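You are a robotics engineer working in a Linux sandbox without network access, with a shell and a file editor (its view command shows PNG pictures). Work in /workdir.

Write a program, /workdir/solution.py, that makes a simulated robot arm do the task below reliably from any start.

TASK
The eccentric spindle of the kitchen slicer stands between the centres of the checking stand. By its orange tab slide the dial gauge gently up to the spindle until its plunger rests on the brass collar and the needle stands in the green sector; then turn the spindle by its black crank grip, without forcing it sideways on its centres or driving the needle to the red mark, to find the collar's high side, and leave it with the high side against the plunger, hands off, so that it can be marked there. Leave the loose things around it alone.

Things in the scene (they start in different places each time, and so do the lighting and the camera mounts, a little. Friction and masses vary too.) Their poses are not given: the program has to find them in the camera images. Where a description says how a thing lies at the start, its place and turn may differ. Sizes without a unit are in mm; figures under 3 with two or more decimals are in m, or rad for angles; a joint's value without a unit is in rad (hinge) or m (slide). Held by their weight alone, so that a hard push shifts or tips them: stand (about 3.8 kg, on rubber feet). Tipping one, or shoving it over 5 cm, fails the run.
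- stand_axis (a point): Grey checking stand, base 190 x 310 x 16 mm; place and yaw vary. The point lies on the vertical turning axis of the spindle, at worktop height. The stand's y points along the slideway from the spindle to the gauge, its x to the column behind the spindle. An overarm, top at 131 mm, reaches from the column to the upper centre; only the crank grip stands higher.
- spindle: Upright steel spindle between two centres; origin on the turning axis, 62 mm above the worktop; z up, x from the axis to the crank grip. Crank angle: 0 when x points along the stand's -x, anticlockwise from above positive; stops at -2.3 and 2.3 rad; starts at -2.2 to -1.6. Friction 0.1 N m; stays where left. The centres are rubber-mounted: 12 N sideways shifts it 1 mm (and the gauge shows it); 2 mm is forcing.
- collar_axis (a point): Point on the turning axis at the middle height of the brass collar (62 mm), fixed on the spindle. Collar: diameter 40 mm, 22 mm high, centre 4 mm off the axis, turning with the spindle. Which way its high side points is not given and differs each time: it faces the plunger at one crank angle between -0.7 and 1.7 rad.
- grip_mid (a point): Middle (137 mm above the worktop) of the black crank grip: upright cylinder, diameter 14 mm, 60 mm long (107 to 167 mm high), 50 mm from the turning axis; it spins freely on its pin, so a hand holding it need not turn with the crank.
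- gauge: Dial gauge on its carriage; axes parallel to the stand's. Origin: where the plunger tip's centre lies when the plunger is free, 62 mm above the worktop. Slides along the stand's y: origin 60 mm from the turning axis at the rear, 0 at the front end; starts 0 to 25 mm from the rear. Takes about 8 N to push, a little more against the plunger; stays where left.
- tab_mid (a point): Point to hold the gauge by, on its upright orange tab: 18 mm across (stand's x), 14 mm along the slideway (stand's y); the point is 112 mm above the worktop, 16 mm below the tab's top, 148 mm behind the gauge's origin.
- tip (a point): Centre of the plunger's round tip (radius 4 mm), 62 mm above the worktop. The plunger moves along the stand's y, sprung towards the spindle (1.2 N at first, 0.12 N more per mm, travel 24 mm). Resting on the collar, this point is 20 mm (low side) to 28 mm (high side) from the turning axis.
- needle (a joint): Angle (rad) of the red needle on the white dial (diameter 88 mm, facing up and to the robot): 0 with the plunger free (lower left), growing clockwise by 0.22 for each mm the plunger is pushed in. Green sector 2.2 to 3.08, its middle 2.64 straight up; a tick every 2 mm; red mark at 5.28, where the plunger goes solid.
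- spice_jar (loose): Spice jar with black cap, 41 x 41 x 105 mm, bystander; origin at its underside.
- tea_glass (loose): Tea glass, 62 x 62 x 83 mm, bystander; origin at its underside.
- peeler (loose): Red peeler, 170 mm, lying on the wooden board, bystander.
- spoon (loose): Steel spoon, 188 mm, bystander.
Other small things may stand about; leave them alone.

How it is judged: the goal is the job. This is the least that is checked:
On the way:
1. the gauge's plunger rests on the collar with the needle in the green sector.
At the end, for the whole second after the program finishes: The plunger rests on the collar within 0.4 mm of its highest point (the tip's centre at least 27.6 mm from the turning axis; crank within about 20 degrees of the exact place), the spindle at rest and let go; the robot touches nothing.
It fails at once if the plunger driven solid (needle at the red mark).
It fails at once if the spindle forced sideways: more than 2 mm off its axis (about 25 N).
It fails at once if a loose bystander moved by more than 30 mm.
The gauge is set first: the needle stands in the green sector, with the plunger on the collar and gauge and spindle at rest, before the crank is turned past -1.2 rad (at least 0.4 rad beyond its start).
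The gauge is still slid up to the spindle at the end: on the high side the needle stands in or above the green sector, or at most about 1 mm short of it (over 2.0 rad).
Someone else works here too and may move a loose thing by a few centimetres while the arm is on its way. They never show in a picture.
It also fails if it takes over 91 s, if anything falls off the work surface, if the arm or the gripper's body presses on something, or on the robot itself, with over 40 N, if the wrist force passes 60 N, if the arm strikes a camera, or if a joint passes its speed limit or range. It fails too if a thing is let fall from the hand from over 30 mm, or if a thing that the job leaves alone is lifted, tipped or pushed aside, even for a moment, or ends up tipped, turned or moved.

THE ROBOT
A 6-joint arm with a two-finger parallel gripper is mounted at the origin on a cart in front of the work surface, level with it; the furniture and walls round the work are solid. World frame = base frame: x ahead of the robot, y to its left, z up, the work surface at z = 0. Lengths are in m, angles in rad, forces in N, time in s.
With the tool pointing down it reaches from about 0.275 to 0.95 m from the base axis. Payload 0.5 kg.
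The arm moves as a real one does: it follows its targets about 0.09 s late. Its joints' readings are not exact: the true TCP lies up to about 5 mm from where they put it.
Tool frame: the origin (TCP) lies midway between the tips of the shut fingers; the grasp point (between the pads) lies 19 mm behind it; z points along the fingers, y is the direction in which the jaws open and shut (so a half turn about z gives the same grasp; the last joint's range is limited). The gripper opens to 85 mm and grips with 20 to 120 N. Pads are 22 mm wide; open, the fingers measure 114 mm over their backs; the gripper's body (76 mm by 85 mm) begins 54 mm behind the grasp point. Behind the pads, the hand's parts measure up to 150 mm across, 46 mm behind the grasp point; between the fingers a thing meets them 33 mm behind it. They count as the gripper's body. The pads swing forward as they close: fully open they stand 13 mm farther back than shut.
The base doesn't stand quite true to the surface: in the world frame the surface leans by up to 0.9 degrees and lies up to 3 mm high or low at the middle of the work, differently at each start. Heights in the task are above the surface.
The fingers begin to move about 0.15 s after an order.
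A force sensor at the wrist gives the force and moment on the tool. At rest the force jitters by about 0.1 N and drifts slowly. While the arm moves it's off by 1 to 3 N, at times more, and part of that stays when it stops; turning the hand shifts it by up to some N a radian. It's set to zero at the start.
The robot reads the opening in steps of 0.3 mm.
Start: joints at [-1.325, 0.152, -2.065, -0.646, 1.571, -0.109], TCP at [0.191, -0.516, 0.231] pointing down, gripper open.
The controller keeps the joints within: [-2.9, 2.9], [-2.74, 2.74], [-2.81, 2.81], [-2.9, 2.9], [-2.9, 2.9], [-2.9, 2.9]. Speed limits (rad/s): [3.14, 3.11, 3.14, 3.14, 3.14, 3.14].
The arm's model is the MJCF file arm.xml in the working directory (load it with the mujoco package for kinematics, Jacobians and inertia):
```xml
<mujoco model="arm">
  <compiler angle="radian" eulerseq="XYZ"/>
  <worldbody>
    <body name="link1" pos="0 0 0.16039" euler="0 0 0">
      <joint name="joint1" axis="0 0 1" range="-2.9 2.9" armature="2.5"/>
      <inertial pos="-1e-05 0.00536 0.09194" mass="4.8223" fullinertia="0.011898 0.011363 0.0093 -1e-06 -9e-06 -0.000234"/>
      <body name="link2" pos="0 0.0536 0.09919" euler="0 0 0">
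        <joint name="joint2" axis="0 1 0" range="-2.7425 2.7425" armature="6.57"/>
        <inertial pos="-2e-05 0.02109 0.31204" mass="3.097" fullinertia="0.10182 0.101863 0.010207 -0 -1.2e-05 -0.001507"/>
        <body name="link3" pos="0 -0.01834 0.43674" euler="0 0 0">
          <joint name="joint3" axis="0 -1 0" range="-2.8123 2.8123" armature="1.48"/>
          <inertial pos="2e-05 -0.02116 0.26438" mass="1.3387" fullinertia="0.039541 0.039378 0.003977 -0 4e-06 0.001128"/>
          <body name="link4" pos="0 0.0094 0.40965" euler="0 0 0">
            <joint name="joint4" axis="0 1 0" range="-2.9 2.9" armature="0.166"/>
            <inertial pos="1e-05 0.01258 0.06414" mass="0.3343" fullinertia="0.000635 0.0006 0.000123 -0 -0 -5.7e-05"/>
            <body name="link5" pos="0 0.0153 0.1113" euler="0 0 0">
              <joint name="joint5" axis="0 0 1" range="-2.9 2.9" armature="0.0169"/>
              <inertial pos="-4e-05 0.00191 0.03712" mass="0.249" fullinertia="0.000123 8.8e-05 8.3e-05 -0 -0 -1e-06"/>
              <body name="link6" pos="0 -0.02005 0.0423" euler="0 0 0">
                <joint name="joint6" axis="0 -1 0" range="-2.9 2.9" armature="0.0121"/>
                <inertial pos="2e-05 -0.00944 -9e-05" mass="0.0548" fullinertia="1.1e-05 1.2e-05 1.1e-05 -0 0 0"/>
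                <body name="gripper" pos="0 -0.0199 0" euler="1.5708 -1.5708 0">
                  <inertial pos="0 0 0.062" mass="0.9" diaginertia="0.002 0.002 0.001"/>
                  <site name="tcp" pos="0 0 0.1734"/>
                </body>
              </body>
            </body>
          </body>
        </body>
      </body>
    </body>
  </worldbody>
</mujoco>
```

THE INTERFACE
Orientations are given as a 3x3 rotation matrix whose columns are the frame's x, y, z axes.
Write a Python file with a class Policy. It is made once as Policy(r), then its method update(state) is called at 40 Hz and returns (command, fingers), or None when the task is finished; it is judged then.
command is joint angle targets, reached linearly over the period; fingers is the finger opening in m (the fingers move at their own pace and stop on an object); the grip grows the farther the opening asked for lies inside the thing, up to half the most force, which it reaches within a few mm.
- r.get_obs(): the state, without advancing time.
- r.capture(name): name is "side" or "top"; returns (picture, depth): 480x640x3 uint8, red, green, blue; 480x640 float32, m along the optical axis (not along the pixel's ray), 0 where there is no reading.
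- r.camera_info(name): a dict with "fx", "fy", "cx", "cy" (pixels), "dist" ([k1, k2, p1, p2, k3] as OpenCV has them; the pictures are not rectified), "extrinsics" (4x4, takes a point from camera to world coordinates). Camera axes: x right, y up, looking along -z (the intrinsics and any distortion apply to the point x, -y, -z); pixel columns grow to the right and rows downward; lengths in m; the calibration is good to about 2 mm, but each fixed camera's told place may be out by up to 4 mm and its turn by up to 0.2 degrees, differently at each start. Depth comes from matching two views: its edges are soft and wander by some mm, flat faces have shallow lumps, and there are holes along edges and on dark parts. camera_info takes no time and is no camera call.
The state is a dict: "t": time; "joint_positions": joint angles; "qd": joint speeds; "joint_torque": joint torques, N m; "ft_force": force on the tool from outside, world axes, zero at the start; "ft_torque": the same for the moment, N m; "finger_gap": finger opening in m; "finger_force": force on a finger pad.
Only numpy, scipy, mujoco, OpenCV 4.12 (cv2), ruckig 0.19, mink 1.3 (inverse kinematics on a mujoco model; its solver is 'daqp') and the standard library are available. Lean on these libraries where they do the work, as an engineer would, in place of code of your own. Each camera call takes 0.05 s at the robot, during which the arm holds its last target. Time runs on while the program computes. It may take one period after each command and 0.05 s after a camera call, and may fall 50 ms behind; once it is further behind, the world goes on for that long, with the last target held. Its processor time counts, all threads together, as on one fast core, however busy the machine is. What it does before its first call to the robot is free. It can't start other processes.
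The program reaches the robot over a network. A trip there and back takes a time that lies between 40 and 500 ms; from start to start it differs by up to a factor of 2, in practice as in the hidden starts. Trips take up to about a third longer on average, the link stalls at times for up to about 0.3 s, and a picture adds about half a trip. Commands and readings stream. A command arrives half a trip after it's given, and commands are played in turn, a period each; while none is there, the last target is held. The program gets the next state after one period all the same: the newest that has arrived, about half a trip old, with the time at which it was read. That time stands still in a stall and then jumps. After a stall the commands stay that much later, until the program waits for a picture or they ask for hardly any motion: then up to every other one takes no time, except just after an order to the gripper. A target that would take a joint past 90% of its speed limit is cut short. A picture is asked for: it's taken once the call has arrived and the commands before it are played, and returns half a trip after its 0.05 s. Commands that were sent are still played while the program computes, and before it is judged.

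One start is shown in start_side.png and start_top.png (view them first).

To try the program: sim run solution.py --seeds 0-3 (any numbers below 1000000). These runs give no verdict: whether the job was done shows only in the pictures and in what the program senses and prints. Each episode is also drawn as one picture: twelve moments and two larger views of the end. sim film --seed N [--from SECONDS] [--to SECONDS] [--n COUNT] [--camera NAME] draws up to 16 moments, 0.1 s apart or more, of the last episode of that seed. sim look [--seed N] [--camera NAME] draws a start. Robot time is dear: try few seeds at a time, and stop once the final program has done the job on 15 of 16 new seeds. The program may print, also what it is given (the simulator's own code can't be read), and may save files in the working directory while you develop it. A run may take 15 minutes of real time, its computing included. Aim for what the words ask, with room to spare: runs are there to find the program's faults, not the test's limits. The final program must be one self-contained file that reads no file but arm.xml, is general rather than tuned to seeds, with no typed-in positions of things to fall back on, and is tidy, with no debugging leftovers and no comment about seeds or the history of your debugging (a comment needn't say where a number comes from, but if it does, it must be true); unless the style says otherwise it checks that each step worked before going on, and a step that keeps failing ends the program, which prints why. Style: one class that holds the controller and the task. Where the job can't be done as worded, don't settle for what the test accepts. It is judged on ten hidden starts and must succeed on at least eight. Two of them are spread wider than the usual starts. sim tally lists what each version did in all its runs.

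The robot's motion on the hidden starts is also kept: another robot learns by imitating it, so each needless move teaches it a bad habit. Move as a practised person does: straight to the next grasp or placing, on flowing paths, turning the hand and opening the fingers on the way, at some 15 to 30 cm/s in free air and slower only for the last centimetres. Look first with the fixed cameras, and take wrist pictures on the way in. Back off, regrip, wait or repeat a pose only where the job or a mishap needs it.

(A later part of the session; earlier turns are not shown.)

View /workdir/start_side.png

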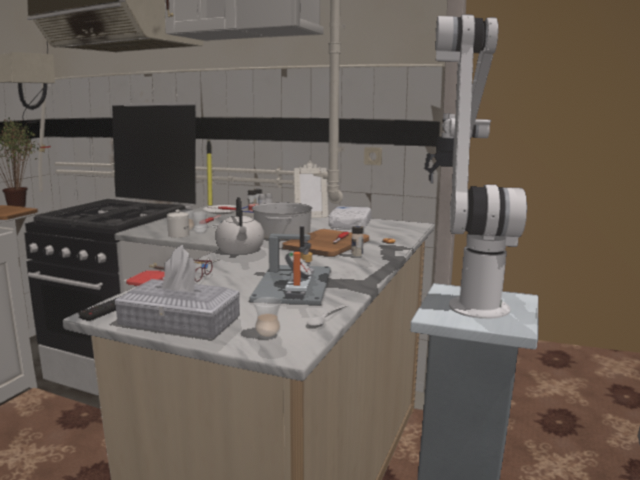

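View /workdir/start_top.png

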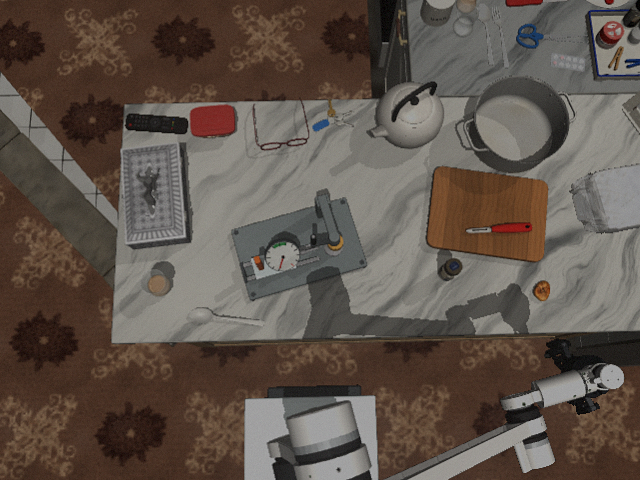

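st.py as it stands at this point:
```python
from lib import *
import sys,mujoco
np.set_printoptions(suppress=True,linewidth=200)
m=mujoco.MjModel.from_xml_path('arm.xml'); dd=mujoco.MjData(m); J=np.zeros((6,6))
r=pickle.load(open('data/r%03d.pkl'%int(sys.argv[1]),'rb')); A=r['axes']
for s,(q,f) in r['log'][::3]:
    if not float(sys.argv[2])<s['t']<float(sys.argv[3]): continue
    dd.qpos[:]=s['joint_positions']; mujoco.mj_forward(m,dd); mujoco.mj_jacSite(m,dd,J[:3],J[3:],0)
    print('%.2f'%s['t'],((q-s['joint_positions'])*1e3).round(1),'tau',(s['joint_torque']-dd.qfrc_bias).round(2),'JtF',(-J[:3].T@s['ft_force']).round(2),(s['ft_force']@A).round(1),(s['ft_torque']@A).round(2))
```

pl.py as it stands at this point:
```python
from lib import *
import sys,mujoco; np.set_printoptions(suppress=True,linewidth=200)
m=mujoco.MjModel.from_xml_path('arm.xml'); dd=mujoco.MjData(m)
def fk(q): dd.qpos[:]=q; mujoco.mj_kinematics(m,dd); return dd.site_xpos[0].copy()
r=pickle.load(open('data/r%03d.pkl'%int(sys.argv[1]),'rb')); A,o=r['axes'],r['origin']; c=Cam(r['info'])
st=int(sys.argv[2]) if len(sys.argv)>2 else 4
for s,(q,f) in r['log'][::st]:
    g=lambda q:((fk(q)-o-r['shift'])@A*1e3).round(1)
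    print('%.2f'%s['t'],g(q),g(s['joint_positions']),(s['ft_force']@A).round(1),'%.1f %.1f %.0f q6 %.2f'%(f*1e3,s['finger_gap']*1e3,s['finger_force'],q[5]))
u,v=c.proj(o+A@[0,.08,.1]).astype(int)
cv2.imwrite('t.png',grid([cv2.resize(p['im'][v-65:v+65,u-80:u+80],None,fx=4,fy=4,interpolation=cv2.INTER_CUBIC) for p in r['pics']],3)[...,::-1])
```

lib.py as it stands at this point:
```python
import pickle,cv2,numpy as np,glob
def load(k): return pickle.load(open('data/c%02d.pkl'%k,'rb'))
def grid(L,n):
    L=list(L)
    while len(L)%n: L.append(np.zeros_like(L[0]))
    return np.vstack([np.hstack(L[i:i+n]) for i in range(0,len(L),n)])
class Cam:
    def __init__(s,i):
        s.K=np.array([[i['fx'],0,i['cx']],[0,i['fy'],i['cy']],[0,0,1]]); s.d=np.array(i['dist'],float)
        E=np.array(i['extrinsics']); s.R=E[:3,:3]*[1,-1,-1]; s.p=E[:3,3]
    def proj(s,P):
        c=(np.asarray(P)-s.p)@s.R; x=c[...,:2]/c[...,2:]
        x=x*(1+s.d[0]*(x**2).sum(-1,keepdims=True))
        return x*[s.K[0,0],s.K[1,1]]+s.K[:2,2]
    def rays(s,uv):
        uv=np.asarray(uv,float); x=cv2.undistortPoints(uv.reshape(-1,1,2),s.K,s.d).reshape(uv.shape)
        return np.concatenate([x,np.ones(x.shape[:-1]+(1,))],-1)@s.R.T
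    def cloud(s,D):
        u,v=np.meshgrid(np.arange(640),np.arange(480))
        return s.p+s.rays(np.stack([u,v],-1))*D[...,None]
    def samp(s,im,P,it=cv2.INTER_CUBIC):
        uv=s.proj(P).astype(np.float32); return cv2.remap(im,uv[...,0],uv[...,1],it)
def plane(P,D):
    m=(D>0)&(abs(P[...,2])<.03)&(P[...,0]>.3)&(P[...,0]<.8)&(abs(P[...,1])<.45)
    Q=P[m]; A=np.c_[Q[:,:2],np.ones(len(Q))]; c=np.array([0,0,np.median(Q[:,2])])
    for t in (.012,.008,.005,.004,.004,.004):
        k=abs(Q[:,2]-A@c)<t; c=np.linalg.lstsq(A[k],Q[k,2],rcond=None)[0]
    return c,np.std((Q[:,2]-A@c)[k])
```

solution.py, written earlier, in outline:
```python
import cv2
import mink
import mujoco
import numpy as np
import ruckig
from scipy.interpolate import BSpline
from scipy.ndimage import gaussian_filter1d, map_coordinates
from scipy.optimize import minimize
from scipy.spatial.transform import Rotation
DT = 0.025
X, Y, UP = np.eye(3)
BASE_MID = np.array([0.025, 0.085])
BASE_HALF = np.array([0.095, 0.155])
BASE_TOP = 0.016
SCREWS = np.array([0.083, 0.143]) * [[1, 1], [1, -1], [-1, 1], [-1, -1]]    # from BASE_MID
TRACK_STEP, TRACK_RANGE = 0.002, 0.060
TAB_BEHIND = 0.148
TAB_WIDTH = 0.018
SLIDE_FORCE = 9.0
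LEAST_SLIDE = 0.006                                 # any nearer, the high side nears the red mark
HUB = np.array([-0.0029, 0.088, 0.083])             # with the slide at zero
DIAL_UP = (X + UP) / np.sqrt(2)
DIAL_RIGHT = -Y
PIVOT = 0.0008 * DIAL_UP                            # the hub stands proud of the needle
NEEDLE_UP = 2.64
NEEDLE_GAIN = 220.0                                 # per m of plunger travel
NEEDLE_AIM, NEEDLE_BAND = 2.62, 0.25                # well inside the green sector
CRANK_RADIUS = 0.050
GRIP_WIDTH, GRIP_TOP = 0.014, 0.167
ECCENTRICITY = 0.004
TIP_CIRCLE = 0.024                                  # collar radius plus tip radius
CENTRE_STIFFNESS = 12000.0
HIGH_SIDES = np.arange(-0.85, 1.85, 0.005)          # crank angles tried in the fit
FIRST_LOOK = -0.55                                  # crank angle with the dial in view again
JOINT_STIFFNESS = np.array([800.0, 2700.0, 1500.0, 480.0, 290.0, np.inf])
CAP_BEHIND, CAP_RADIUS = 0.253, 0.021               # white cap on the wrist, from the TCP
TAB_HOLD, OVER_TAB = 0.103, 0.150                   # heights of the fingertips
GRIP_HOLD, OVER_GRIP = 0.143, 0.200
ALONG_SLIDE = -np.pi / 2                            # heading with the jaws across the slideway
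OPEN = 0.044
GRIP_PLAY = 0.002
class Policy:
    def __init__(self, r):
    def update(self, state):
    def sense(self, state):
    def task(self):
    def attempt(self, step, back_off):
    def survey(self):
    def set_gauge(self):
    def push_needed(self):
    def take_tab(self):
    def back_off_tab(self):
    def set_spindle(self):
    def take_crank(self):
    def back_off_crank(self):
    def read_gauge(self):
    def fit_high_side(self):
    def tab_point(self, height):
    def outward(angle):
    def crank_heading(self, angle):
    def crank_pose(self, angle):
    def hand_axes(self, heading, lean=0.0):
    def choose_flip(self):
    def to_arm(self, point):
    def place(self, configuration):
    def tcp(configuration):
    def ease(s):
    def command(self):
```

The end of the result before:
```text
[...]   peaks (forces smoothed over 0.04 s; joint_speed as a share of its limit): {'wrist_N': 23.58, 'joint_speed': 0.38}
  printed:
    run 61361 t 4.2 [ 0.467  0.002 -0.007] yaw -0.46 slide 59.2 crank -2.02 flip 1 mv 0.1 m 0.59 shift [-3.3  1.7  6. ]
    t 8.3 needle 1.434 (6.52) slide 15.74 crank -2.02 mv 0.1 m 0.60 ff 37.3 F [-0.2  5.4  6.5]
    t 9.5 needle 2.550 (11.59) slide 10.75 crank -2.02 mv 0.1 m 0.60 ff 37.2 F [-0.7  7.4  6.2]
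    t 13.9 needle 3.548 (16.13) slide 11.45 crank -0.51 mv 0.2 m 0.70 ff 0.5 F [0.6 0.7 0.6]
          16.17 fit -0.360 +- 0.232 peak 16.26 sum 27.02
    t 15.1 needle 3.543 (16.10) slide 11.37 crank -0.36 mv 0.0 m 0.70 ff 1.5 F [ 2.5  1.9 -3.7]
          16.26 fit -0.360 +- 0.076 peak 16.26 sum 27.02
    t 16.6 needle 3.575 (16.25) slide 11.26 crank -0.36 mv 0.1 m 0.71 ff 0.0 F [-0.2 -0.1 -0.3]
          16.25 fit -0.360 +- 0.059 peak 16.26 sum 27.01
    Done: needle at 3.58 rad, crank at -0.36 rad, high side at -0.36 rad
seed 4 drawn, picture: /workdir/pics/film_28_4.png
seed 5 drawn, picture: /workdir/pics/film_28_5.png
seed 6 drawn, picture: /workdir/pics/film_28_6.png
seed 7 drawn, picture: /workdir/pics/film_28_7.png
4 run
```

```bash
cd /workdir; python st.py 2272 4.2 6.2; python pl.py 2272 2 | awk '$1>4.4 && $1<6.2';  python pl.py 53435 2 | awk '$1>4.7 && $1<7';python pl.py 842 3 | awk '$1>4.7 && $1<7.7'
```

```text
4.24 [  2.2  76.1 -23.4 -93.    0.    1.4] tau [ 4.66 18.63 -4.64 -1.05  0.34  0.32] JtF [-0.07  0.36 -0.49  0.19 -0.04  0.  ] [0.4 0.3 0.6] [ 0.01 -0.   -0.  ]
4.31 [  0.9  74.4 -20.2 -90.4  -0.1   0.3] tau [ 4.64 15.17 -3.48 -1.11  0.34  0.32] JtF [-0.23  0.22 -0.14  0.05 -0.1   0.  ] [-0.1  0.4  0.5] [ 0.01 -0.01  0.  ]
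4.38 [  0.1  61.3 -15.2 -74.6  -0.1  -0.1] tau [ 4.77 11.54 -3.12 -1.08  0.34  0.32] JtF [-0.16  0.19 -0.18  0.07 -0.07  0.  ] [0.  0.3 0.4] [-0.01  0.    0.  ]
4.44 [ -0.1  47.1 -11.3 -57.8  -0.1  -0.2] tau [ 4.9   8.82 -3.03 -1.02  0.34  0.31] JtF [-0.24 -0.02  0.24 -0.09 -0.09  0.  ] [-0.6  0.4  0.1] [-0.01 -0.01  0.01]
4.54 [ -0.2  20.7  -5.4 -27.7  -0.1  -0.2] tau [ 4.96  3.33 -2.83 -0.93  0.35  0.28] JtF [ 0.07  0.    0.09 -0.03  0.04 -0.  ] [-0.2 -0.2  0.1] [ 0.   -0.01 -0.02]
4.61 [ -0.2   8.1  -2.7 -13.5  -0.1  -0.2] tau [ 4.83  1.19 -2.65 -0.91  0.33  0.26] JtF [ 0.08 -0.14  0.09 -0.04  0.03 -0.  ] [ 0.1 -0.1 -0.3] [-0. -0. -0.]
4.69 [-0.2  0.2 -0.9 -3.8 -0.1 -0.2] tau [ 4.7   2.31 -2.71 -0.9   0.33  0.24] JtF [ 0.03 -0.06  0.06 -0.03  0.01 -0.  ] [-0.  -0.1 -0.1] [ 0.01 -0.02 -0.  ]
4.77 [-0.2 -1.  -0.5 -0.6 -0.1 -0.2] tau [ 4.59  4.78 -3.05 -0.88  0.32  0.22] JtF [ 0.19  0.14 -0.15  0.06  0.08 -0.  ] [ 0.2 -0.3  0.2] [-0.    0.01 -0.  ]
4.81 [-0.2 -1.1 -0.5  0.  -0.1 -0.2] tau [ 4.53  3.47 -3.13 -0.87  0.32  0.21] JtF [ 0.12  0.06 -0.07  0.03  0.05 -0.  ] [ 0.1 -0.2  0.1] [-0.02  0.    0.01]
4.92 [-0.2 -1.  -0.5  0.1 -0.1 -0.2] tau [ 4.37  1.68 -3.3  -0.92  0.31  0.19] JtF [ 0.1   0.01  0.01 -0.    0.04 -0.  ] [ 0.  -0.2  0. ] [-0.   -0.01 -0.  ]
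4.98 [-0.3 -1.   0.3 -0.1 -0.5 -0.2] tau [ 4.3   1.13 -1.96 -0.92  0.2   0.19] JtF [-0.65  1.89  1.59 -0.5  -0.12 -0.  ] [-6.5 -0.3  5.8] [-0.02  1.21  0.04]
5.06 [-0.3 -0.9  1.2 -0.1 -0.9 -0.2] tau [ 4.3   1.12 -1.49 -0.91  0.12  0.18] JtF [-1.08  4.15  1.77 -0.47 -0.2  -0.  ] [-10.5  -0.5  11.5] [-0.04  2.    0.05]
5.14 [-0.4 -0.9  2.  -0.1 -1.1 -0.1] tau [ 3.54  1.12 -0.62 -0.92  0.05  0.19] JtF [-1.33  5.47  2.78 -0.79 -0.2  -0.  ] [-14.8  -1.   15.5] [-0.17  2.79  0.07]
5.22 [-0.7 -0.9  2.8 -0.2 -1.2 -0.2] tau [ 3.28  1.12 -0.03 -0.91  0.06  0.19] JtF [-1.61  6.36  3.52 -1.02 -0.24 -0.  ] [-17.8  -1.3  18.2] [-0.23  3.32  0.08]
5.29 [-0.8 -0.7  3.2 -0.1 -1.1 -0.1] tau [ 3.23  1.11 -0.08 -0.91  0.05  0.18] JtF [-1.61 10.53  2.84 -0.6  -0.12 -0.  ] [-22.8  -2.5  28.2] [-0.49  4.29  0.15]
5.34 [-0.8 -0.6  2.9 -0.5 -1.  -0. ] tau [ 3.38  1.94 -0.08 -0.92  0.06  0.19] JtF [-1.45 10.16  3.13 -0.72 -0.05 -0.  ] [-22.8  -2.9  27.5] [-0.53  4.3   0.15]
5.44 [-0.1  0.  -0.2 -4.1 -1.   0.7] tau [ 3.39  1.53 -0.09 -0.92  0.06  0.19] JtF [-1.48  9.91  3.17 -0.74 -0.07 -0.  ] [-22.5  -2.7  26.9] [-0.51  4.25  0.16]
5.51 [ 0.4  0.4 -2.3 -6.6 -1.   1.2] tau [ 3.39  1.53 -0.08 -0.92  0.06  0.19] JtF [-1.35  9.79  3.34 -0.81 -0.01 -0.  ] [-22.6  -3.   26.7] [-0.52  4.26  0.16]
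5.59 [-1.7  0.9 -3.1 -5.7 -3.7  1.2] tau [ 3.62  1.77 -0.5  -1.04  0.06  0.19] JtF [-1.49  9.96  3.16 -0.74 -0.07 -0.  ] [-22.6  -2.7  27. ] [-0.51  4.25  0.15]
5.65 [-5.   1.6 -4.  -3.8 -7.6  1.2] tau [ 4.24  2.95 -1.78 -1.4   0.05  0.26] JtF [-1.27 10.29  2.1  -0.33 -0.02 -0.  ] [-20.7  -2.7  27.1] [-0.48  3.98  0.15]
5.74 [ 0.2  0.4 -0.3 -1.6 -0.6  1.2] tau [ 5.11  4.33 -2.22 -0.8   0.1   0.45] JtF [ 0.36  9.33  0.44  0.25  0.55 -0.  ] [-15.3  -4.7  23.6] [-0.82  3.17  0.15]
5.82 [ 0.2  0.4  0.4  0.  -0.4  1.2] tau [ 0.33  5.61 -3.18 -0.63 -0.15  0.51] JtF [-0.2   9.19 -0.19  0.48  0.27 -0.  ] [-13.9  -3.1  22.8] [-0.56  2.94  0.17]
5.89 [ 0.1  0.4  0.4  0.1 -0.1  1. ] tau [-2.25  6.47 -3.74 -0.34 -0.71  0.47] JtF [-1.41  9.63 -1.14  0.85 -0.29 -0.  ] [-12.8  -0.4  23.3] [-0.02  2.81  0.15]
5.96 [-0.1  0.4  0.5  0.4  0.4  1. ] tau [ 4.59  3.87 -2.42 -0.66  0.02  0.47] JtF [ 0.26  8.92 -0.43  0.56  0.45 -0.  ] [-12.8  -3.8  22. ] [-0.65  2.81  0.15]
6.04 [-0.3 -0.3  0.7  0.9  0.1  0.3] tau [ 4.59  4.04 -2.41 -0.79  0.29  0.31] JtF [ 0.   -0.48  0.82 -0.32  0.03 -0.  ] [-1.  -0.3 -0.6] [-0.01  0.07  0.  ]
6.12 [-0.3 -3.7  1.1  5.   0.2  0.2] tau [ 4.2   4.17 -2.35 -0.75  0.35  0.31] JtF [ 0.02  0.31 -0.33  0.14  0.    0.  ] [0.2 0.  0.5] [ 0.01 -0.04 -0.01]
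6.16 [ -0.3 -12.7   2.8  15.6   0.2   0.3] tau [ 4.06  4.25 -2.28 -0.72  0.36  0.33] JtF [ 0.01  0.33 -0.39  0.16 -0.01  0.  ] [0.3 0.1 0.6] [ 0.01 -0.02 -0.01]
4.41 [  0.6 191.8 101.9] [  1.3 191.9 124.2] [-0.2  0.2 -0.1] 32.0 32.1 0 q6 1.70
4.44 [  0.6 191.8 101.2] [  1.2 191.9 120.1] [-0.6  0.4  0.1] 32.0 32.1 0 q6 1.70
4.52 [  0.6 191.8 101. ] [  0.8 191.9 111.6] [-0.2 -0.5 -0.2] 32.0 32.1 0 q6 1.70
4.57 [  0.6 191.8 101. ] [  0.6 191.9 107. ] [ 0.2 -0.2 -0.1] 22.0 32.1 0 q6 1.70
4.61 [  0.6 191.8 101. ] [  0.4 191.9 104. ] [ 0.1 -0.1 -0.3] 22.0 32.1 0 q6 1.70
4.67 [  0.6 191.8 101. ] [  0.2 191.9 101.4] [ 0.  -0.4 -0.1] 21.6 32.1 0 q6 1.70
4.71 [  0.6 191.8 101. ] [  0.3 191.9 100.6] [-0.2 -0.1 -0.2] 20.8 32.1 0 q6 1.70
4.77 [  0.6 191.8 101. ] [  0.5 191.9 100.6] [ 0.2 -0.3  0.2] 20.1 32.1 0 q6 1.70
4.78 [  0.6 191.8 101. ] [  0.6 191.9 100.6] [ 0.1 -0.2  0.4] 19.3 32.1 0 q6 1.70
4.87 [  0.6 191.8 101. ] [  0.7 191.9 100.7] [-0.1 -0.1  0.2] 18.5 31.5 0 q6 1.70
4.92 [  0.6 191.8 101. ] [  0.7 191.9 100.7] [ 0.  -0.2  0. ] 17.8 24.8 0 q6 1.70
4.96 [  0.6 191.8 101. ] [  0.5 191.9 100.6] [-8.9 -0.7  9.8] 17.0 22.2 5 q6 1.70
5.02 [  0.6 191.8 101. ] [ -0.  192.  100.3] [-7.1 -0.1  7.8] 16.5 21.3 3 q6 1.70
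5.06 [  0.6 191.8 101. ] [ -0.3 192.  100.1] [-10.5  -0.5  11.5] 16.5 20.7 5 q6 1.70
5.11 [  0.6 191.8 101. ] [ -0.6 192.  100. ] [-14.9  -0.9  16.8] 16.5 19.9 7 q6 1.70
5.16 [  0.6 191.8 101. ] [ -0.9 192.1  99.8] [-16.8  -1.5  18.6] 16.5 19.3 8 q6 1.70
5.22 [  0.6 191.8 101. ] [ -1.3 192.1  99.6] [-17.8  -1.3  18.2] 16.5 18.4 9 q6 1.70
5.27 [  0.6 191.8 101. ] [ -1.5 192.2  99.5] [-22.   -2.7  25.8] 16.5 17.8 17 q6 1.70
5.32 [  0.6 191.8 101. ] [ -1.5 192.2  99.5] [-23.4  -2.9  29.6] 16.5 17.2 38 q6 1.70
5.34 [  0.4 191.8 100.9] [ -1.5 192.1  99.5] [-22.8  -2.9  27.5] 16.5 17.2 39 q6 1.70
5.42 [ -0.2 191.9 100.4] [ -1.5 192.2  99.5] [-22.7  -3.   26.8] 16.5 17.2 39 q6 1.70
5.47 [ -1.1 192.1  99.8] [ -1.5 192.2  99.6] [-22.3  -2.8  26.7] 16.5 17.2 39 q6 1.70
5.51 [ -1.5 192.2  99.5] [ -1.5 192.2  99.5] [-22.6  -3.   26.7] 16.5 17.2 39 q6 1.70
5.57 [ -1.7 191.3  99.2] [ -1.5 192.2  99.5] [-22.6  -3.   26.7] 16.5 17.2 39 q6 1.70
5.62 [ -2.  189.6  98.5] [ -1.5 192.1  99.5] [-22.2  -2.6  27. ] 16.5 17.2 39 q6 1.70
5.65 [ -2.4 187.9  97.9] [ -1.5 192.2  99.5] [-20.7  -2.7  27.1] 16.5 17.2 39 q6 1.70
5.72 [ -1.5 192.2  99.5] [ -1.6 192.2  99.5] [-16.5  -4.7  24.5] 24.5 17.2 39 q6 1.70
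5.77 [ -1.5 192.2  99.5] [ -1.6 192.2  99.6] [-14.6  -4.5  23.1] 24.5 17.2 38 q6 1.70
5.82 [ -1.5 192.2  99.5] [ -1.6 192.1  99.6] [-13.9  -3.1  22.8] 24.5 17.2 39 q6 1.70
5.87 [ -1.5 192.2  99.5] [ -1.6 192.1  99.6] [-13.1  -1.   23.1] 24.5 17.2 39 q6 1.70
5.91 [ -1.5 192.2  99.5] [ -1.6 192.1  99.6] [-13.   -0.2  23.5] 24.5 17.2 39 q6 1.70
5.96 [ -1.5 192.2  99.5] [ -1.6 192.1  99.6] [-12.8  -3.8  22. ] 24.5 17.2 38 q6 1.70
6.02 [ -1.5 192.2  99.6] [ -1.7 192.1  99.5] [-8.4 -4.6 13.3] 24.5 17.8 14 q6 1.70
6.07 [ -1.5 192.2 100. ] [ -1.6 192.2  99.5] [ 0.8 -0.1  0.7] 24.5 23.7 0 q6 1.70
6.12 [ -1.5 192.2 101. ] [ -1.7 192.2  99.5] [0.2 0.  0.5] 24.5 24.5 0 q6 1.70
6.13 [ -1.5 192.2 103. ] [ -1.7 192.2  99.5] [-0.3 -0.1 -0.1] 24.5 24.5 0 q6 1.70
4.75 [  1.4 189.  101.7] [  2.7 189.1 111.8] [ 0.5 -0.2 -0. ] 21.6 32.1 0 q6 1.73
4.80 [  1.4 189.  101.7] [  1.9 189.  107.1] [ 0.1 -0.2 -0. ] 20.8 32.1 0 q6 1.73
4.84 [  1.4 189.  101.7] [  1.5 188.9 104.3] [0.1 0.4 0. ] 20.1 32.1 0 q6 1.73
4.91 [  1.4 189.  101.7] [  1.3 188.9 101.8] [ 0.2  0.1 -0.6] 19.3 32.1 0 q6 1.73
4.96 [  1.4 189.  101.7] [  1.4 189.  101.3] [-0.1  0.4 -0.1] 18.5 32.1 0 q6 1.73
5.00 [  1.4 189.  101.7] [  1.6 189.  101.4] [0.1 0.3 0.2] 17.8 32.1 0 q6 1.73
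5.05 [  1.4 189.  101.7] [  1.7 189.  101.5] [ 0.2  0.2 -0. ] 17.0 32.1 0 q6 1.73
5.10 [  1.4 189.  101.7] [  1.7 189.1 101.5] [ 0.1  0.3 -0. ] 16.5 30.7 0 q6 1.73
5.16 [  1.4 189.  101.7] [  1.6 189.1 101.5] [0.1 0.2 0. ] 16.5 22.8 0 q6 1.73
5.20 [  1.4 189.  101.7] [  1.6 189.1 101.4] [-3.9 -0.1  3.1] 16.5 21.9 2 q6 1.73
5.25 [  1.4 189.  101.7] [  1.2 189.1 101.2] [-4.6 -0.2  3.9] 16.5 21.0 2 q6 1.73
5.31 [  1.4 189.  101.7] [  0.8 189.2 101. ] [-6.9 -0.6  7.3] 16.5 20.1 3 q6 1.73
5.35 [  1.4 189.  101.7] [  0.6 189.2 100.8] [-11.3  -1.2  11.7] 16.5 19.6 5 q6 1.73
5.39 [  1.4 189.  101.7] [  0.4 189.2 100.7] [-13.8  -1.2  13.9] 16.5 19.0 7 q6 1.73
5.45 [  1.4 189.  101.7] [ -0.  189.3 100.4] [-16.8  -1.7  16.8] 16.5 18.1 8 q6 1.73
5.50 [  1.4 189.  101.7] [ -0.1 189.3 100.5] [-17.5  -2.6  20.8] 16.5 17.5 24 q6 1.73
5.56 [  1.4 189.  101.7] [ -0.1 189.3 100.5] [-18.7  -2.8  23. ] 16.5 17.2 36 q6 1.73
5.60 [  1.  189.1 101.4] [ -0.1 189.4 100.5] [-18.6  -2.6  23.2] 16.5 17.2 36 q6 1.73
5.66 [  0.3 189.3 100.8] [ -0.1 189.4 100.5] [-18.7  -2.6  22.9] 16.5 17.2 36 q6 1.73
5.71 [ -0.1 189.3 100.5] [ -0.  189.3 100.5] [-18.6  -2.9  23.1] 16.5 17.2 36 q6 1.73
5.75 [ -0.2 188.4 100.1] [ -0.1 189.3 100.5] [-18.7  -2.9  22.9] 16.5 17.2 36 q6 1.73
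5.79 [ -0.5 186.4  99.3] [ -0.  189.3 100.5] [-18.8  -3.   23.1] 16.5 17.2 36 q6 1.73
5.86 [ -0.8 184.5  98.6] [ -0.1 189.3 100.5] [-18.8  -3.   23. ] 16.5 17.2 36 q6 1.73
5.91 [ -0.8 184.4  98.6] [ -0.1 189.3 100.5] [-18.7  -2.9  23. ] 16.5 17.2 36 q6 1.73
5.96 [ -0.8 184.3  98.6] [ -0.1 189.3 100.5] [-18.4  -2.7  23.3] 16.5 17.2 36 q6 1.73
6.01 [ -0.8 184.1  98.6] [ -0.1 189.4 100.5] [-16.8  -4.9  22.6] 16.5 17.2 36 q6 1.73
6.06 [ -0.8 183.5  98.6] [ -0.1 189.4 100.5] [-15.2  -4.7  22.6] 16.5 17.2 36 q6 1.73
6.10 [ -0.8 182.7  98.6] [ -0.1 189.4 100.5] [-14.5  -3.1  23. ] 16.5 17.2 36 q6 1.73
6.16 [ -0.8 181.6  98.6] [ -0.1 189.3 100.5] [-13.8  -0.7  23.4] 16.5 17.2 36 q6 1.73
6.21 [ -0.8 180.1  98.6] [ -0.1 189.3 100.5] [-13.7   0.8  23.8] 16.5 17.2 37 q6 1.73
6.26 [ -0.8 178.4  98.6] [ -0.1 189.3 100.5] [-13.8   1.2  23.8] 16.5 17.2 37 q6 1.72
6.29 [ -0.8 176.6  98.6] [ -0.1 189.3 100.5] [-13.9   1.3  23.9] 16.5 17.2 37 q6 1.72
6.34 [ -0.9 174.6  98.6] [ -0.1 189.3 100.5] [-13.4   1.7  24.2] 16.5 17.2 37 q6 1.72
6.40 [ -0.9 172.6  98.6] [ -0.1 189.3 100.5] [-14.1   5.9  25.6] 16.5 17.2 37 q6 1.71
6.43 [ -0.1 177.5 100.5] [ -0.1 189.2 100.5] [-14.8   7.4  26.3] 24.5 17.2 37 q6 1.71
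6.51 [ -0.1 177.5 100.5] [ -0.1 188.3 100.5] [-13.7   8.9  25.1] 24.5 17.2 37 q6 1.71
6.55 [ -0.1 177.5 100.5] [ -0.1 187.2 100.5] [-13.3   8.9  24.9] 24.5 17.2 37 q6 1.71
6.61 [ -0.1 177.5 100.5] [ -0.1 185.2 100.5] [-13.4   9.   24.9] 24.5 17.2 37 q6 1.71
6.64 [ -0.1 177.5 100.5] [ -0.1 183.9 100.5] [-13.2   9.   24.7] 24.5 17.2 37 q6 1.71
6.71 [ -0.1 177.5 100.5] [ -0.1 182.3 100.6] [-8.4  5.9 15.7] 24.5 17.2 36 q6 1.71
6.75 [ -0.1 177.5 100.5] [ -0.2 182.3 100.6] [-6.6  4.7 12.9] 24.5 17.2 36 q6 1.71
6.80 [ -0.1 177.5 100.9] [ -0.2 182.1 100.5] [0.6 0.5 0.2] 24.5 18.7 0 q6 1.71
6.84 [ -0.1 177.5 101.9] [ -0.5 181.7 100.3] [0.6 0.3 0.3] 24.5 23.7 0 q6 1.71
6.90 [ -0.1 177.5 103.9] [ -0.8 181.3  99.9] [ 0.2  0.5 -0.4] 24.5 24.5 0 q6 1.71
6.95 [ -0.1 177.5 107. ] [ -0.9 180.7  99.8] [0.2 0.3 0.1] 24.5 24.5 0 q6 1.71
6.99 [ -0.1 177.5 111.2] [ -0.7 180.1  99.8] [ 0.3  0.2 -0.1] 24.5 24.5 0 q6 1.71
4.71 [ -0.1 196.7 103. ] [ -0.3 196.5 103.5] [ 0.1  0.1 -0.3] 22.0 32.1 0 q6 2.03
4.79 [ -0.1 196.7 103. ] [ -0.2 196.6 102.3] [ 0.3 -0.2 -0.3] 21.6 32.1 0 q6 2.03
4.86 [ -0.1 196.7 103. ] [  0.  196.8 102.5] [0.3 0.2 0.2] 20.5 32.1 0 q6 2.03
4.93 [ -0.1 196.7 103. ] [  0.  196.8 102.5] [ 0.1 -0.1  0. ] 19.3 32.1 0 q6 2.03
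5.01 [ -0.1 196.7 103. ] [  0.  196.8 102.5] [ 0.3 -0.1  0.2] 18.2 22.8 0 q6 2.03
5.08 [ -0.1 196.7 103. ] [ -0.2 196.9 102.5] [-2.9 -0.7  3.1] 17.0 21.3 1 q6 2.03
5.16 [ -0.1 196.7 103. ] [ -0.7 197.  102.2] [-4.8 -1.2  5.8] 16.5 20.1 3 q6 2.03
5.24 [ -0.1 196.7 103. ] [ -1.3 197.1 101.9] [-10.1  -2.9  11.4] 16.5 19.0 5 q6 2.03
5.32 [ -0.1 196.7 103. ] [ -1.6 197.2 101.8] [-12.7  -4.   16.2] 16.5 17.8 12 q6 2.03
5.38 [ -0.1 196.7 103. ] [ -1.6 197.2 101.8] [-14.1  -5.5  20.3] 16.5 17.2 37 q6 2.03
5.46 [ -0.5 196.9 102.7] [ -1.6 197.2 101.8] [-14.1  -5.4  20.2] 16.5 17.2 37 q6 2.03
5.53 [ -1.5 197.2 101.9] [ -1.6 197.2 101.8] [-14.   -5.6  20.1] 16.5 17.2 37 q6 2.03
5.61 [ -1.7 196.3 101.3] [ -1.6 197.2 101.8] [-14.3  -5.6  19.9] 16.5 17.2 37 q6 2.03
5.68 [ -1.9 193.5  99.9] [ -1.7 197.3 101.8] [-11.2  -7.9  19. ] 16.5 17.2 37 q6 2.03
5.77 [ -2.  192.6  99.4] [ -1.7 197.3 101.8] [-8.8 -7.1 17.7] 16.5 17.2 37 q6 2.03
5.83 [ -2.  192.3  99.4] [ -1.7 197.2 101.8] [-8.  -4.3 18.3] 16.5 17.2 37 q6 2.03
5.91 [ -2.  191.6  99.4] [ -1.7 197.2 101.8] [-7.9 -1.7 19.2] 16.5 17.2 37 q6 2.03
5.98 [ -2.  190.3  99.4] [ -1.7 197.2 101.8] [-8.1 -1.1 18.9] 16.5 17.2 37 q6 2.03
6.06 [ -2.  188.2  99.4] [ -1.7 197.2 101.8] [-7.2 -0.4 19.2] 16.5 17.2 37 q6 2.03
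6.14 [ -2.  185.6  99.5] [ -1.7 197.1 101.8] [-6.7  2.5 19.4] 16.5 17.2 37 q6 2.02
6.21 [ -2.  182.7  99.5] [ -1.8 197.1 101.9] [-4.9  8.1 16.1] 16.5 17.2 37 q6 2.02
6.28 [ -2.1 179.7  99.5] [ -1.8 195.8 101.9] [-5.2  8.9 16.1] 16.5 17.2 37 q6 2.01
6.36 [ -2.1 176.7  99.5] [ -1.8 193.4 101.9] [-4.3  9.  15.5] 16.5 17.2 37 q6 2.01
6.43 [ -2.1 173.8  99.5] [ -1.7 190.5 101.9] [-4.1  9.1 15. ] 16.5 17.2 37 q6 2.00
6.51 [ -2.1 170.8  99.5] [ -1.7 187.4 101.9] [-3.7  8.7 15. ] 16.5 17.2 37 q6 2.00
6.58 [ -2.1 167.8  99.5] [ -1.7 184.4 101.9] [-4.1  8.8 15.4] 16.5 17.2 37 q6 1.99
6.66 [ -2.1 164.8  99.6] [ -1.7 181.4 101.9] [-3.6  9.  15.6] 16.5 17.2 37 q6 1.99
6.74 [ -2.1 162.   99.6] [ -1.6 178.1 101.9] [-4.5  8.5 15.7] 16.5 17.2 37 q6 1.98
6.81 [ -2.1 159.5  99.6] [ -1.6 175.4 101.9] [-4.4  8.9 15.7] 16.5 17.2 37 q6 1.98
6.89 [ -2.1 157.7  99.6] [ -1.6 172.1 102. ] [-4.4  9.  15.4] 16.5 17.2 37 q6 1.97
6.96 [ -2.1 156.6  99.6] [ -1.6 169.6 102. ] [-4.1  8.8 15.5] 16.5 17.2 37 q6 1.97
7.03 [ -2.2 156.1  99.6] [ -1.6 167.3 102. ] [-3.6  9.8 14.5] 16.5 17.2 37 q6 1.97
7.10 [ -2.2 155.9  99.6] [ -1.6 165.8 102. ] [-3.8  9.7 14.9] 16.5 17.2 37 q6 1.97
7.18 [ -2.2 155.9  99.6] [ -1.5 164.6 102. ] [-4.2  9.7 14.9] 16.5 17.2 37 q6 1.97
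7.26 [ -2.2 155.9  99.6] [ -1.6 164.2 102. ] [-4.   9.4 15. ] 16.5 17.2 37 q6 1.97
7.33 [ -1.8 158.9 101.1] [ -1.5 164.1 102. ] [-4.2  9.6 15.2] 16.5 17.2 37 q6 1.97
7.60 [ -1.8 158.6 100.9] [ -1.6 164.2 102. ] [-1.6  4.6  8.1] 16.5 17.2 37 q6 1.97
7.67 [ -2.2 155.9  99.6] [ -1.6 164.2 102. ] [-1.7  4.   8.1] 16.5 17.2 37 q6 1.97
```

```bash
cd /workdir; cat > ofs.py <<'E'
from lib import *
import sys,mujoco,solution as S
np.set_printoptions(suppress=True,precision=2)
m=mujoco.MjModel.from_xml_path('arm.xml'); dd=mujoco.MjData(m)
def fk(q): dd.qpos[:]=q; mujoco.mj_kinematics(m,dd); return dd.site_xpos[0].copy()
import os
for f in sorted(glob.glob('data/r*.pkl'),key=os.path.getmtime)[int(sys.argv[1]):]:
    r=pickle.load(open(f,'rb')); A=r['axes']; L=r['log']; out=[]
    for i in range(20,len(L)-3):
        if L[i][0]['finger_force']>30 and L[i-1][0]['finger_force']<=30:
            j=i
            while L[j][1][1]<.0215: j-=1
            s=L[i+2][0]; e=(fk(s['joint_positions'])-fk(L[j][1][0]))@A*1e3; F=s['ft_force']@A
            out.append('e %.1f F %s'%(e[0]+F[0]/50,F.round(0)))
    print(f,r['origin'],'yaw %.2f'%np.arctan2(A[1,0],A[0,0]),out)
# averaged views
class R:
    def __init__(s,d): s.d=d
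    def camera_info(s,n): return s.d[n+'_info']
    def capture(s,n): return s.d[n]
    def get_obs(s): return s.d['obs']
if len(sys.argv)>2:
  T=[[],[],[]]
  for k in range(12):
    p=S.Policy(R(load(k))); p.survey()
    for t,c in zip(T,([0,p.slide+.148,.128],[0,0,.131],[0,.06,.022])):
        t.append(p.sample(p.picture,p.to_world(p.patch(np.array(c),-S.X,-S.Y,.03,.03,.0001))))
  O=[]
  for t in T:
    a=np.uint8(np.clip(np.mean(t,0)*1.4,0,255))
    for d in(-200,-120,-90,0,90,120,200): cv2.line(a,(0,300+d),(600,300+d),(0,255,255),1)
    for d in(-120,-70,0,70,120): cv2.line(a,(300+d,0),(300+d,600),(0,255,255),1)
    O.append(a)
  cv2.imwrite('t.png',np.hstack(O)[...,::-1])
E
python ofs.py 0 1
```

View /workdir/t.png

```text
data/r000.pkl [ 0.59 -0.01 -0.  ] yaw 0.29 ['e -0.6 F [-2. -2. -0.]']
data/r001.pkl [ 0.49 -0.09 -0.  ] yaw 0.36 ['e -0.9 F [-0.  1.  4.]']
data/r2400.pkl [ 0.57 -0.03  0.  ] yaw 0.14 ['e -0.2 F [ 2. -1.  1.]']
data/r30843.pkl [ 0.53 -0.07  0.  ] yaw -0.05 ['e -1.2 F [-18.  -5.  22.]']
data/r20575.pkl [ 0.49 -0.09 -0.  ] yaw 0.37 ['e -0.9 F [-11.   2.  15.]']
data/r26661.pkl [ 0.53 -0.07  0.  ] yaw -0.05 ['e -1.5 F [-14.  -3.  16.]']
data/r18591.pkl [ 0.51 -0.14  0.  ] yaw -0.42 ['e -1.6 F [-0.  2. -1.]']
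data/r9009.pkl [ 0.59 -0.04  0.  ] yaw 0.14 ['e -1.5 F [-2. -0.  0.]', 'e -1.5 F [ 0. -0.  0.]']
data/r4627.pkl [ 0.49 -0.09 -0.  ] yaw 0.37 ['e -1.2 F [-13.   2.  19.]']
data/r2272.pkl [ 0.46 -0.18  0.01] yaw -0.23 ['e -2.5 F [-23.  -3.  27.]', 'e -1.8 F [-19.   1.  24.]', 'e -2.6 F [-27.   0.  34.]', 'e -1.9 F [-21.   0.  27.]']
data/r842.pkl [ 0.47 -0.03 -0.01] yaw -0.28 ['e -1.8 F [-14.  -6.  20.]']
data/r61361.pkl [ 0.47  0.   -0.01] yaw -0.47 ['e -1.9 F [-13.  -7.  18.]']
data/r53435.pkl [ 0.53 -0.07  0.  ] yaw -0.05 ['e -1.8 F [-19.  -3.  23.]', 'e -0.0 F [-3. -1.  6.]', 'e -1.2 F [-16.   1.  21.]', 'e -0.2 F [-6.  0. 10.]']
```

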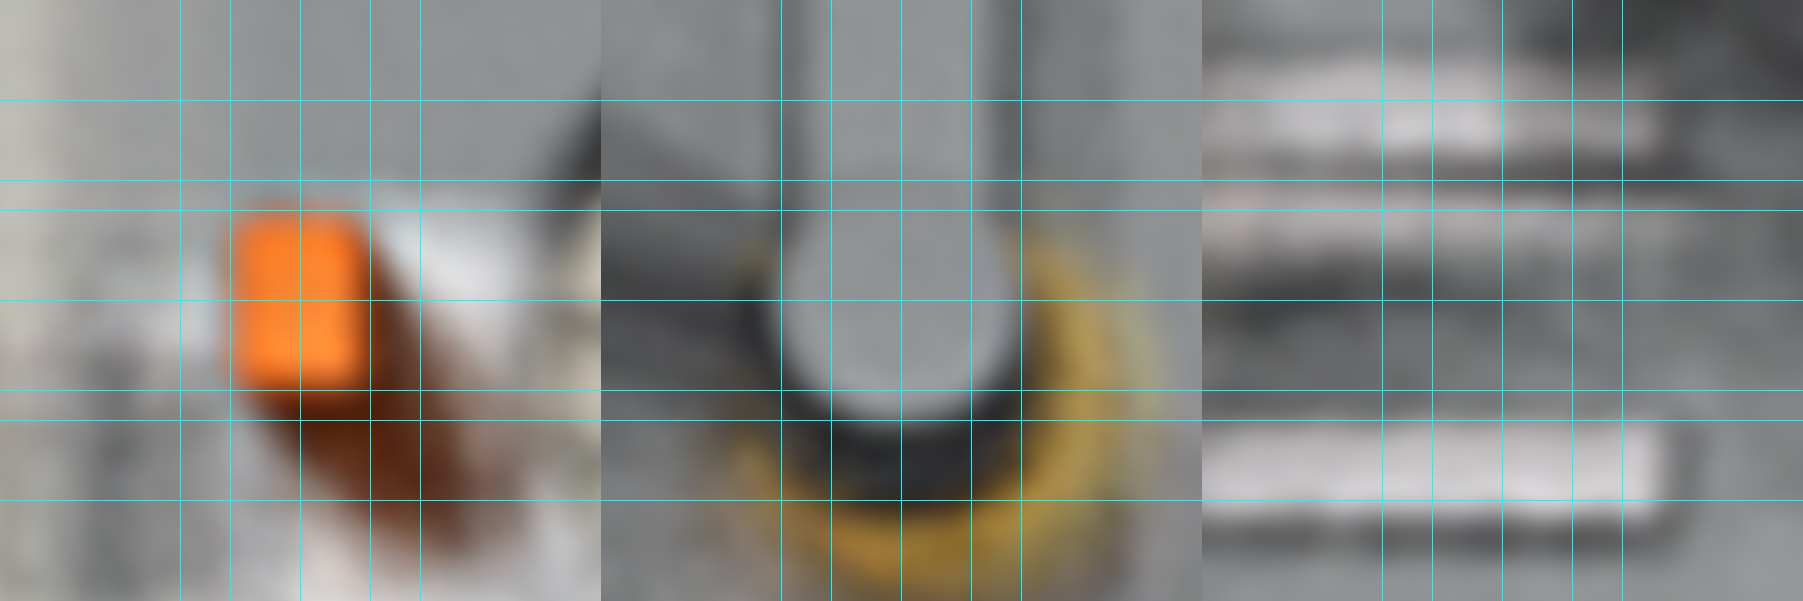

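```bash
cd /workdir; cat > capt.py <<'E'
from lib import *
import sys,mujoco,solution as S,os
from solution import X,Y,UP
np.set_printoptions(suppress=True,precision=2,linewidth=200)
m=mujoco.MjModel.from_xml_path('arm.xml'); dd=mujoco.MjData(m)
def fk(q): dd.qpos[:]=q; mujoco.mj_kinematics(m,dd); return dd.site_xpos[0].copy()
C=[];T=[]
for f in sorted(glob.glob('data/r*.pkl'),key=os.path.getmtime):
    r=pickle.load(open(f,'rb')); L=r['log']
    for i in range(20,len(L)-3):
        if L[i][0]['finger_force']>30 and L[i-1][0]['finger_force']<=30:
            class R:
                k=0
                def camera_info(s,n): return r['info']
                def capture(s,n): return r['pics'][s.k]['im'],r['pics'][s.k]['D']
                def get_obs(s): return r['pics'][s.k]['st']
            rb=R(); p=S.Policy(rb); p.survey(); s=L[i+2][0]
            rb.k=max(k for k,pc in enumerate(r['pics']) if pc['st']['t']<s['t']); p.look(); p.track_stand(); p.measure_shift()
            truth=(fk(s['joint_positions'])-p.origin+s['ft_force']/5e4)@p.axes[:,0]
            pos,ax=p.tcp(p.sensed); ex=pos-ax[:,2]*.253; c=ex-p.shift
            T.append(np.uint8(p.sample(p.picture,p.patch(c,-X,-Y,.035,.035,.00025)).clip(0,255))); cv2.circle(T[-1],(140,140),84,(255,0,0),1)
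            an=np.arange(24)*np.pi/12; rr=np.arange(.016,.027,.0001)
            g=p.sample(p.grey,c+np.c_[np.cos(an),np.sin(an),0*an][:,None]*rr[:,None]); d=-np.gradient(g,axis=1)
            C.append((p,truth,ex,rr[d.argmax(1)]*1e3))
            print(f,'%.2f'%((truth-p.shift@p.axes[:,0])*1e3),p.shift*1e3)
print(np.median([c[3] for c in C],0)); print(np.std([c[3] for c in C],0))
cv2.imwrite('t.png',grid(T,7)[...,::-1])
def est(p,ex,half,R,zw,mode):
    cap=ex; an=np.linspace(-half,half,48)+np.arctan2(*(ex-p.camera_place)[1::-1])*.3; ring=np.c_[np.cos(an),np.sin(an),0*an]
    for h,st in((.016,.001),(.002,.0001)):
        t=p.patch(cap,X,Y,h,h,st).reshape(-1,1,3); i,o=(p.sample(p.grey,t+ring*(R+d)) for d in(-.0015,.0015))
        e=np.sqrt(np.maximum(i-o,0)/np.maximum(i,20)).mean(1) if mode==0 else (i-o).mean(1); cap=t[e.argmax(),0]
    hs=p.seen_points(p.patch(cap,X,Y,zw,zw,.001))[...,2]; hs=hs[abs(hs-cap[2])<.02]; ray=cap-p.camera_place
    return ex-cap-ray*(np.median(hs)-cap[2])/ray[2]
for mode in(0,1):
 for half in(3.1,2.2,1.6):
  for R in(.0205,.021,.0215):
    e=np.array([(t-est(p,ex,half,R,.009,mode)@p.axes[:,0])*1e3 for p,t,ex,_ in C]); print(mode,half,R,'%.2f %.2f'%(e.mean(),e.std()))
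E
python capt.py
```

View /workdir/t.png

```text
data/r000.pkl -0.89 [-6.03  2.74  3.59]
data/r001.pkl -0.81 [ 0.83 -1.12  1.02]
data/r2400.pkl -0.22 [-4.9   2.33 -1.65]
data/r30843.pkl -1.56 [ 3.59  4.2  -1.45]
data/r20575.pkl -0.94 [ 0.73 -0.98  1.56]
data/r26661.pkl -1.46 [3.92 4.56 1.7 ]
data/r18591.pkl -1.56 [ 1.48  6.3  -4.53]
data/r9009.pkl -1.54 [-3.66  2.29 -2.37]
data/r9009.pkl -1.49 [-3.83  1.83 -3.1 ]
data/r4627.pkl -1.22 [ 0.94 -0.84  0.36]
data/r2272.pkl -2.52 [ 0.05  4.29 -4.84]
data/r2272.pkl -1.88 [-0.87  4.06 -2.75]
data/r2272.pkl -2.61 [-0.36  3.7  -3.16]
data/r2272.pkl -1.90 [-0.83  4.27 -2.87]
data/r842.pkl -1.81 [-0.23  4.21  4.24]
data/r61361.pkl -1.95 [-3.31  1.75  5.97]
data/r53435.pkl -1.81 [3.8  4.4  1.44]
data/r53435.pkl -0.03 [2.41 4.05 2.06]
data/r53435.pkl -1.18 [3.16 3.55 1.54]
data/r53435.pkl -0.29 [2.21 3.35 2.73]
[20.1  20.4  20.45 20.25 20.55 21.1  21.   20.6  21.4  22.6  25.3  20.7  19.4  19.15 19.7  19.5  19.7  20.2  24.   21.75 19.95 20.15 20.3  20.1 ]
[2.13 0.96 0.55 0.6  1.66 1.54 1.4  0.78 1.36 2.15 3.11 1.32 2.56 2.54 0.65 0.66 0.88 3.31 2.77 1.49 0.75 0.53 1.71 1.27]
0 3.1 0.0205 -1.32 0.74
0 3.1 0.021 -1.45 0.61
0 3.1 0.0215 -1.68 0.72
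0 2.2 0.0205 -2.81 2.47
0 2.2 0.021 -2.57 1.44
0 2.2 0.0215 -3.09 1.72
0 1.6 0.0205 -3.23 3.35
0 1.6 0.021 -3.92 3.21
0 1.6 0.0215 -4.22 2.63
1 3.1 0.0205 -0.93 0.67
1 3.1 0.021 -0.77 0.81
1 3.1 0.0215 -0.41 1.04
1 2.2 0.0205 -2.45 2.08
1 2.2 0.021 -2.13 1.19
1 2.2 0.0215 -4.31 3.97
1 1.6 0.0205 -4.07 3.26
1 1.6 0.021 -4.64 3.16
1 1.6 0.0215 -4.92 2.45
```

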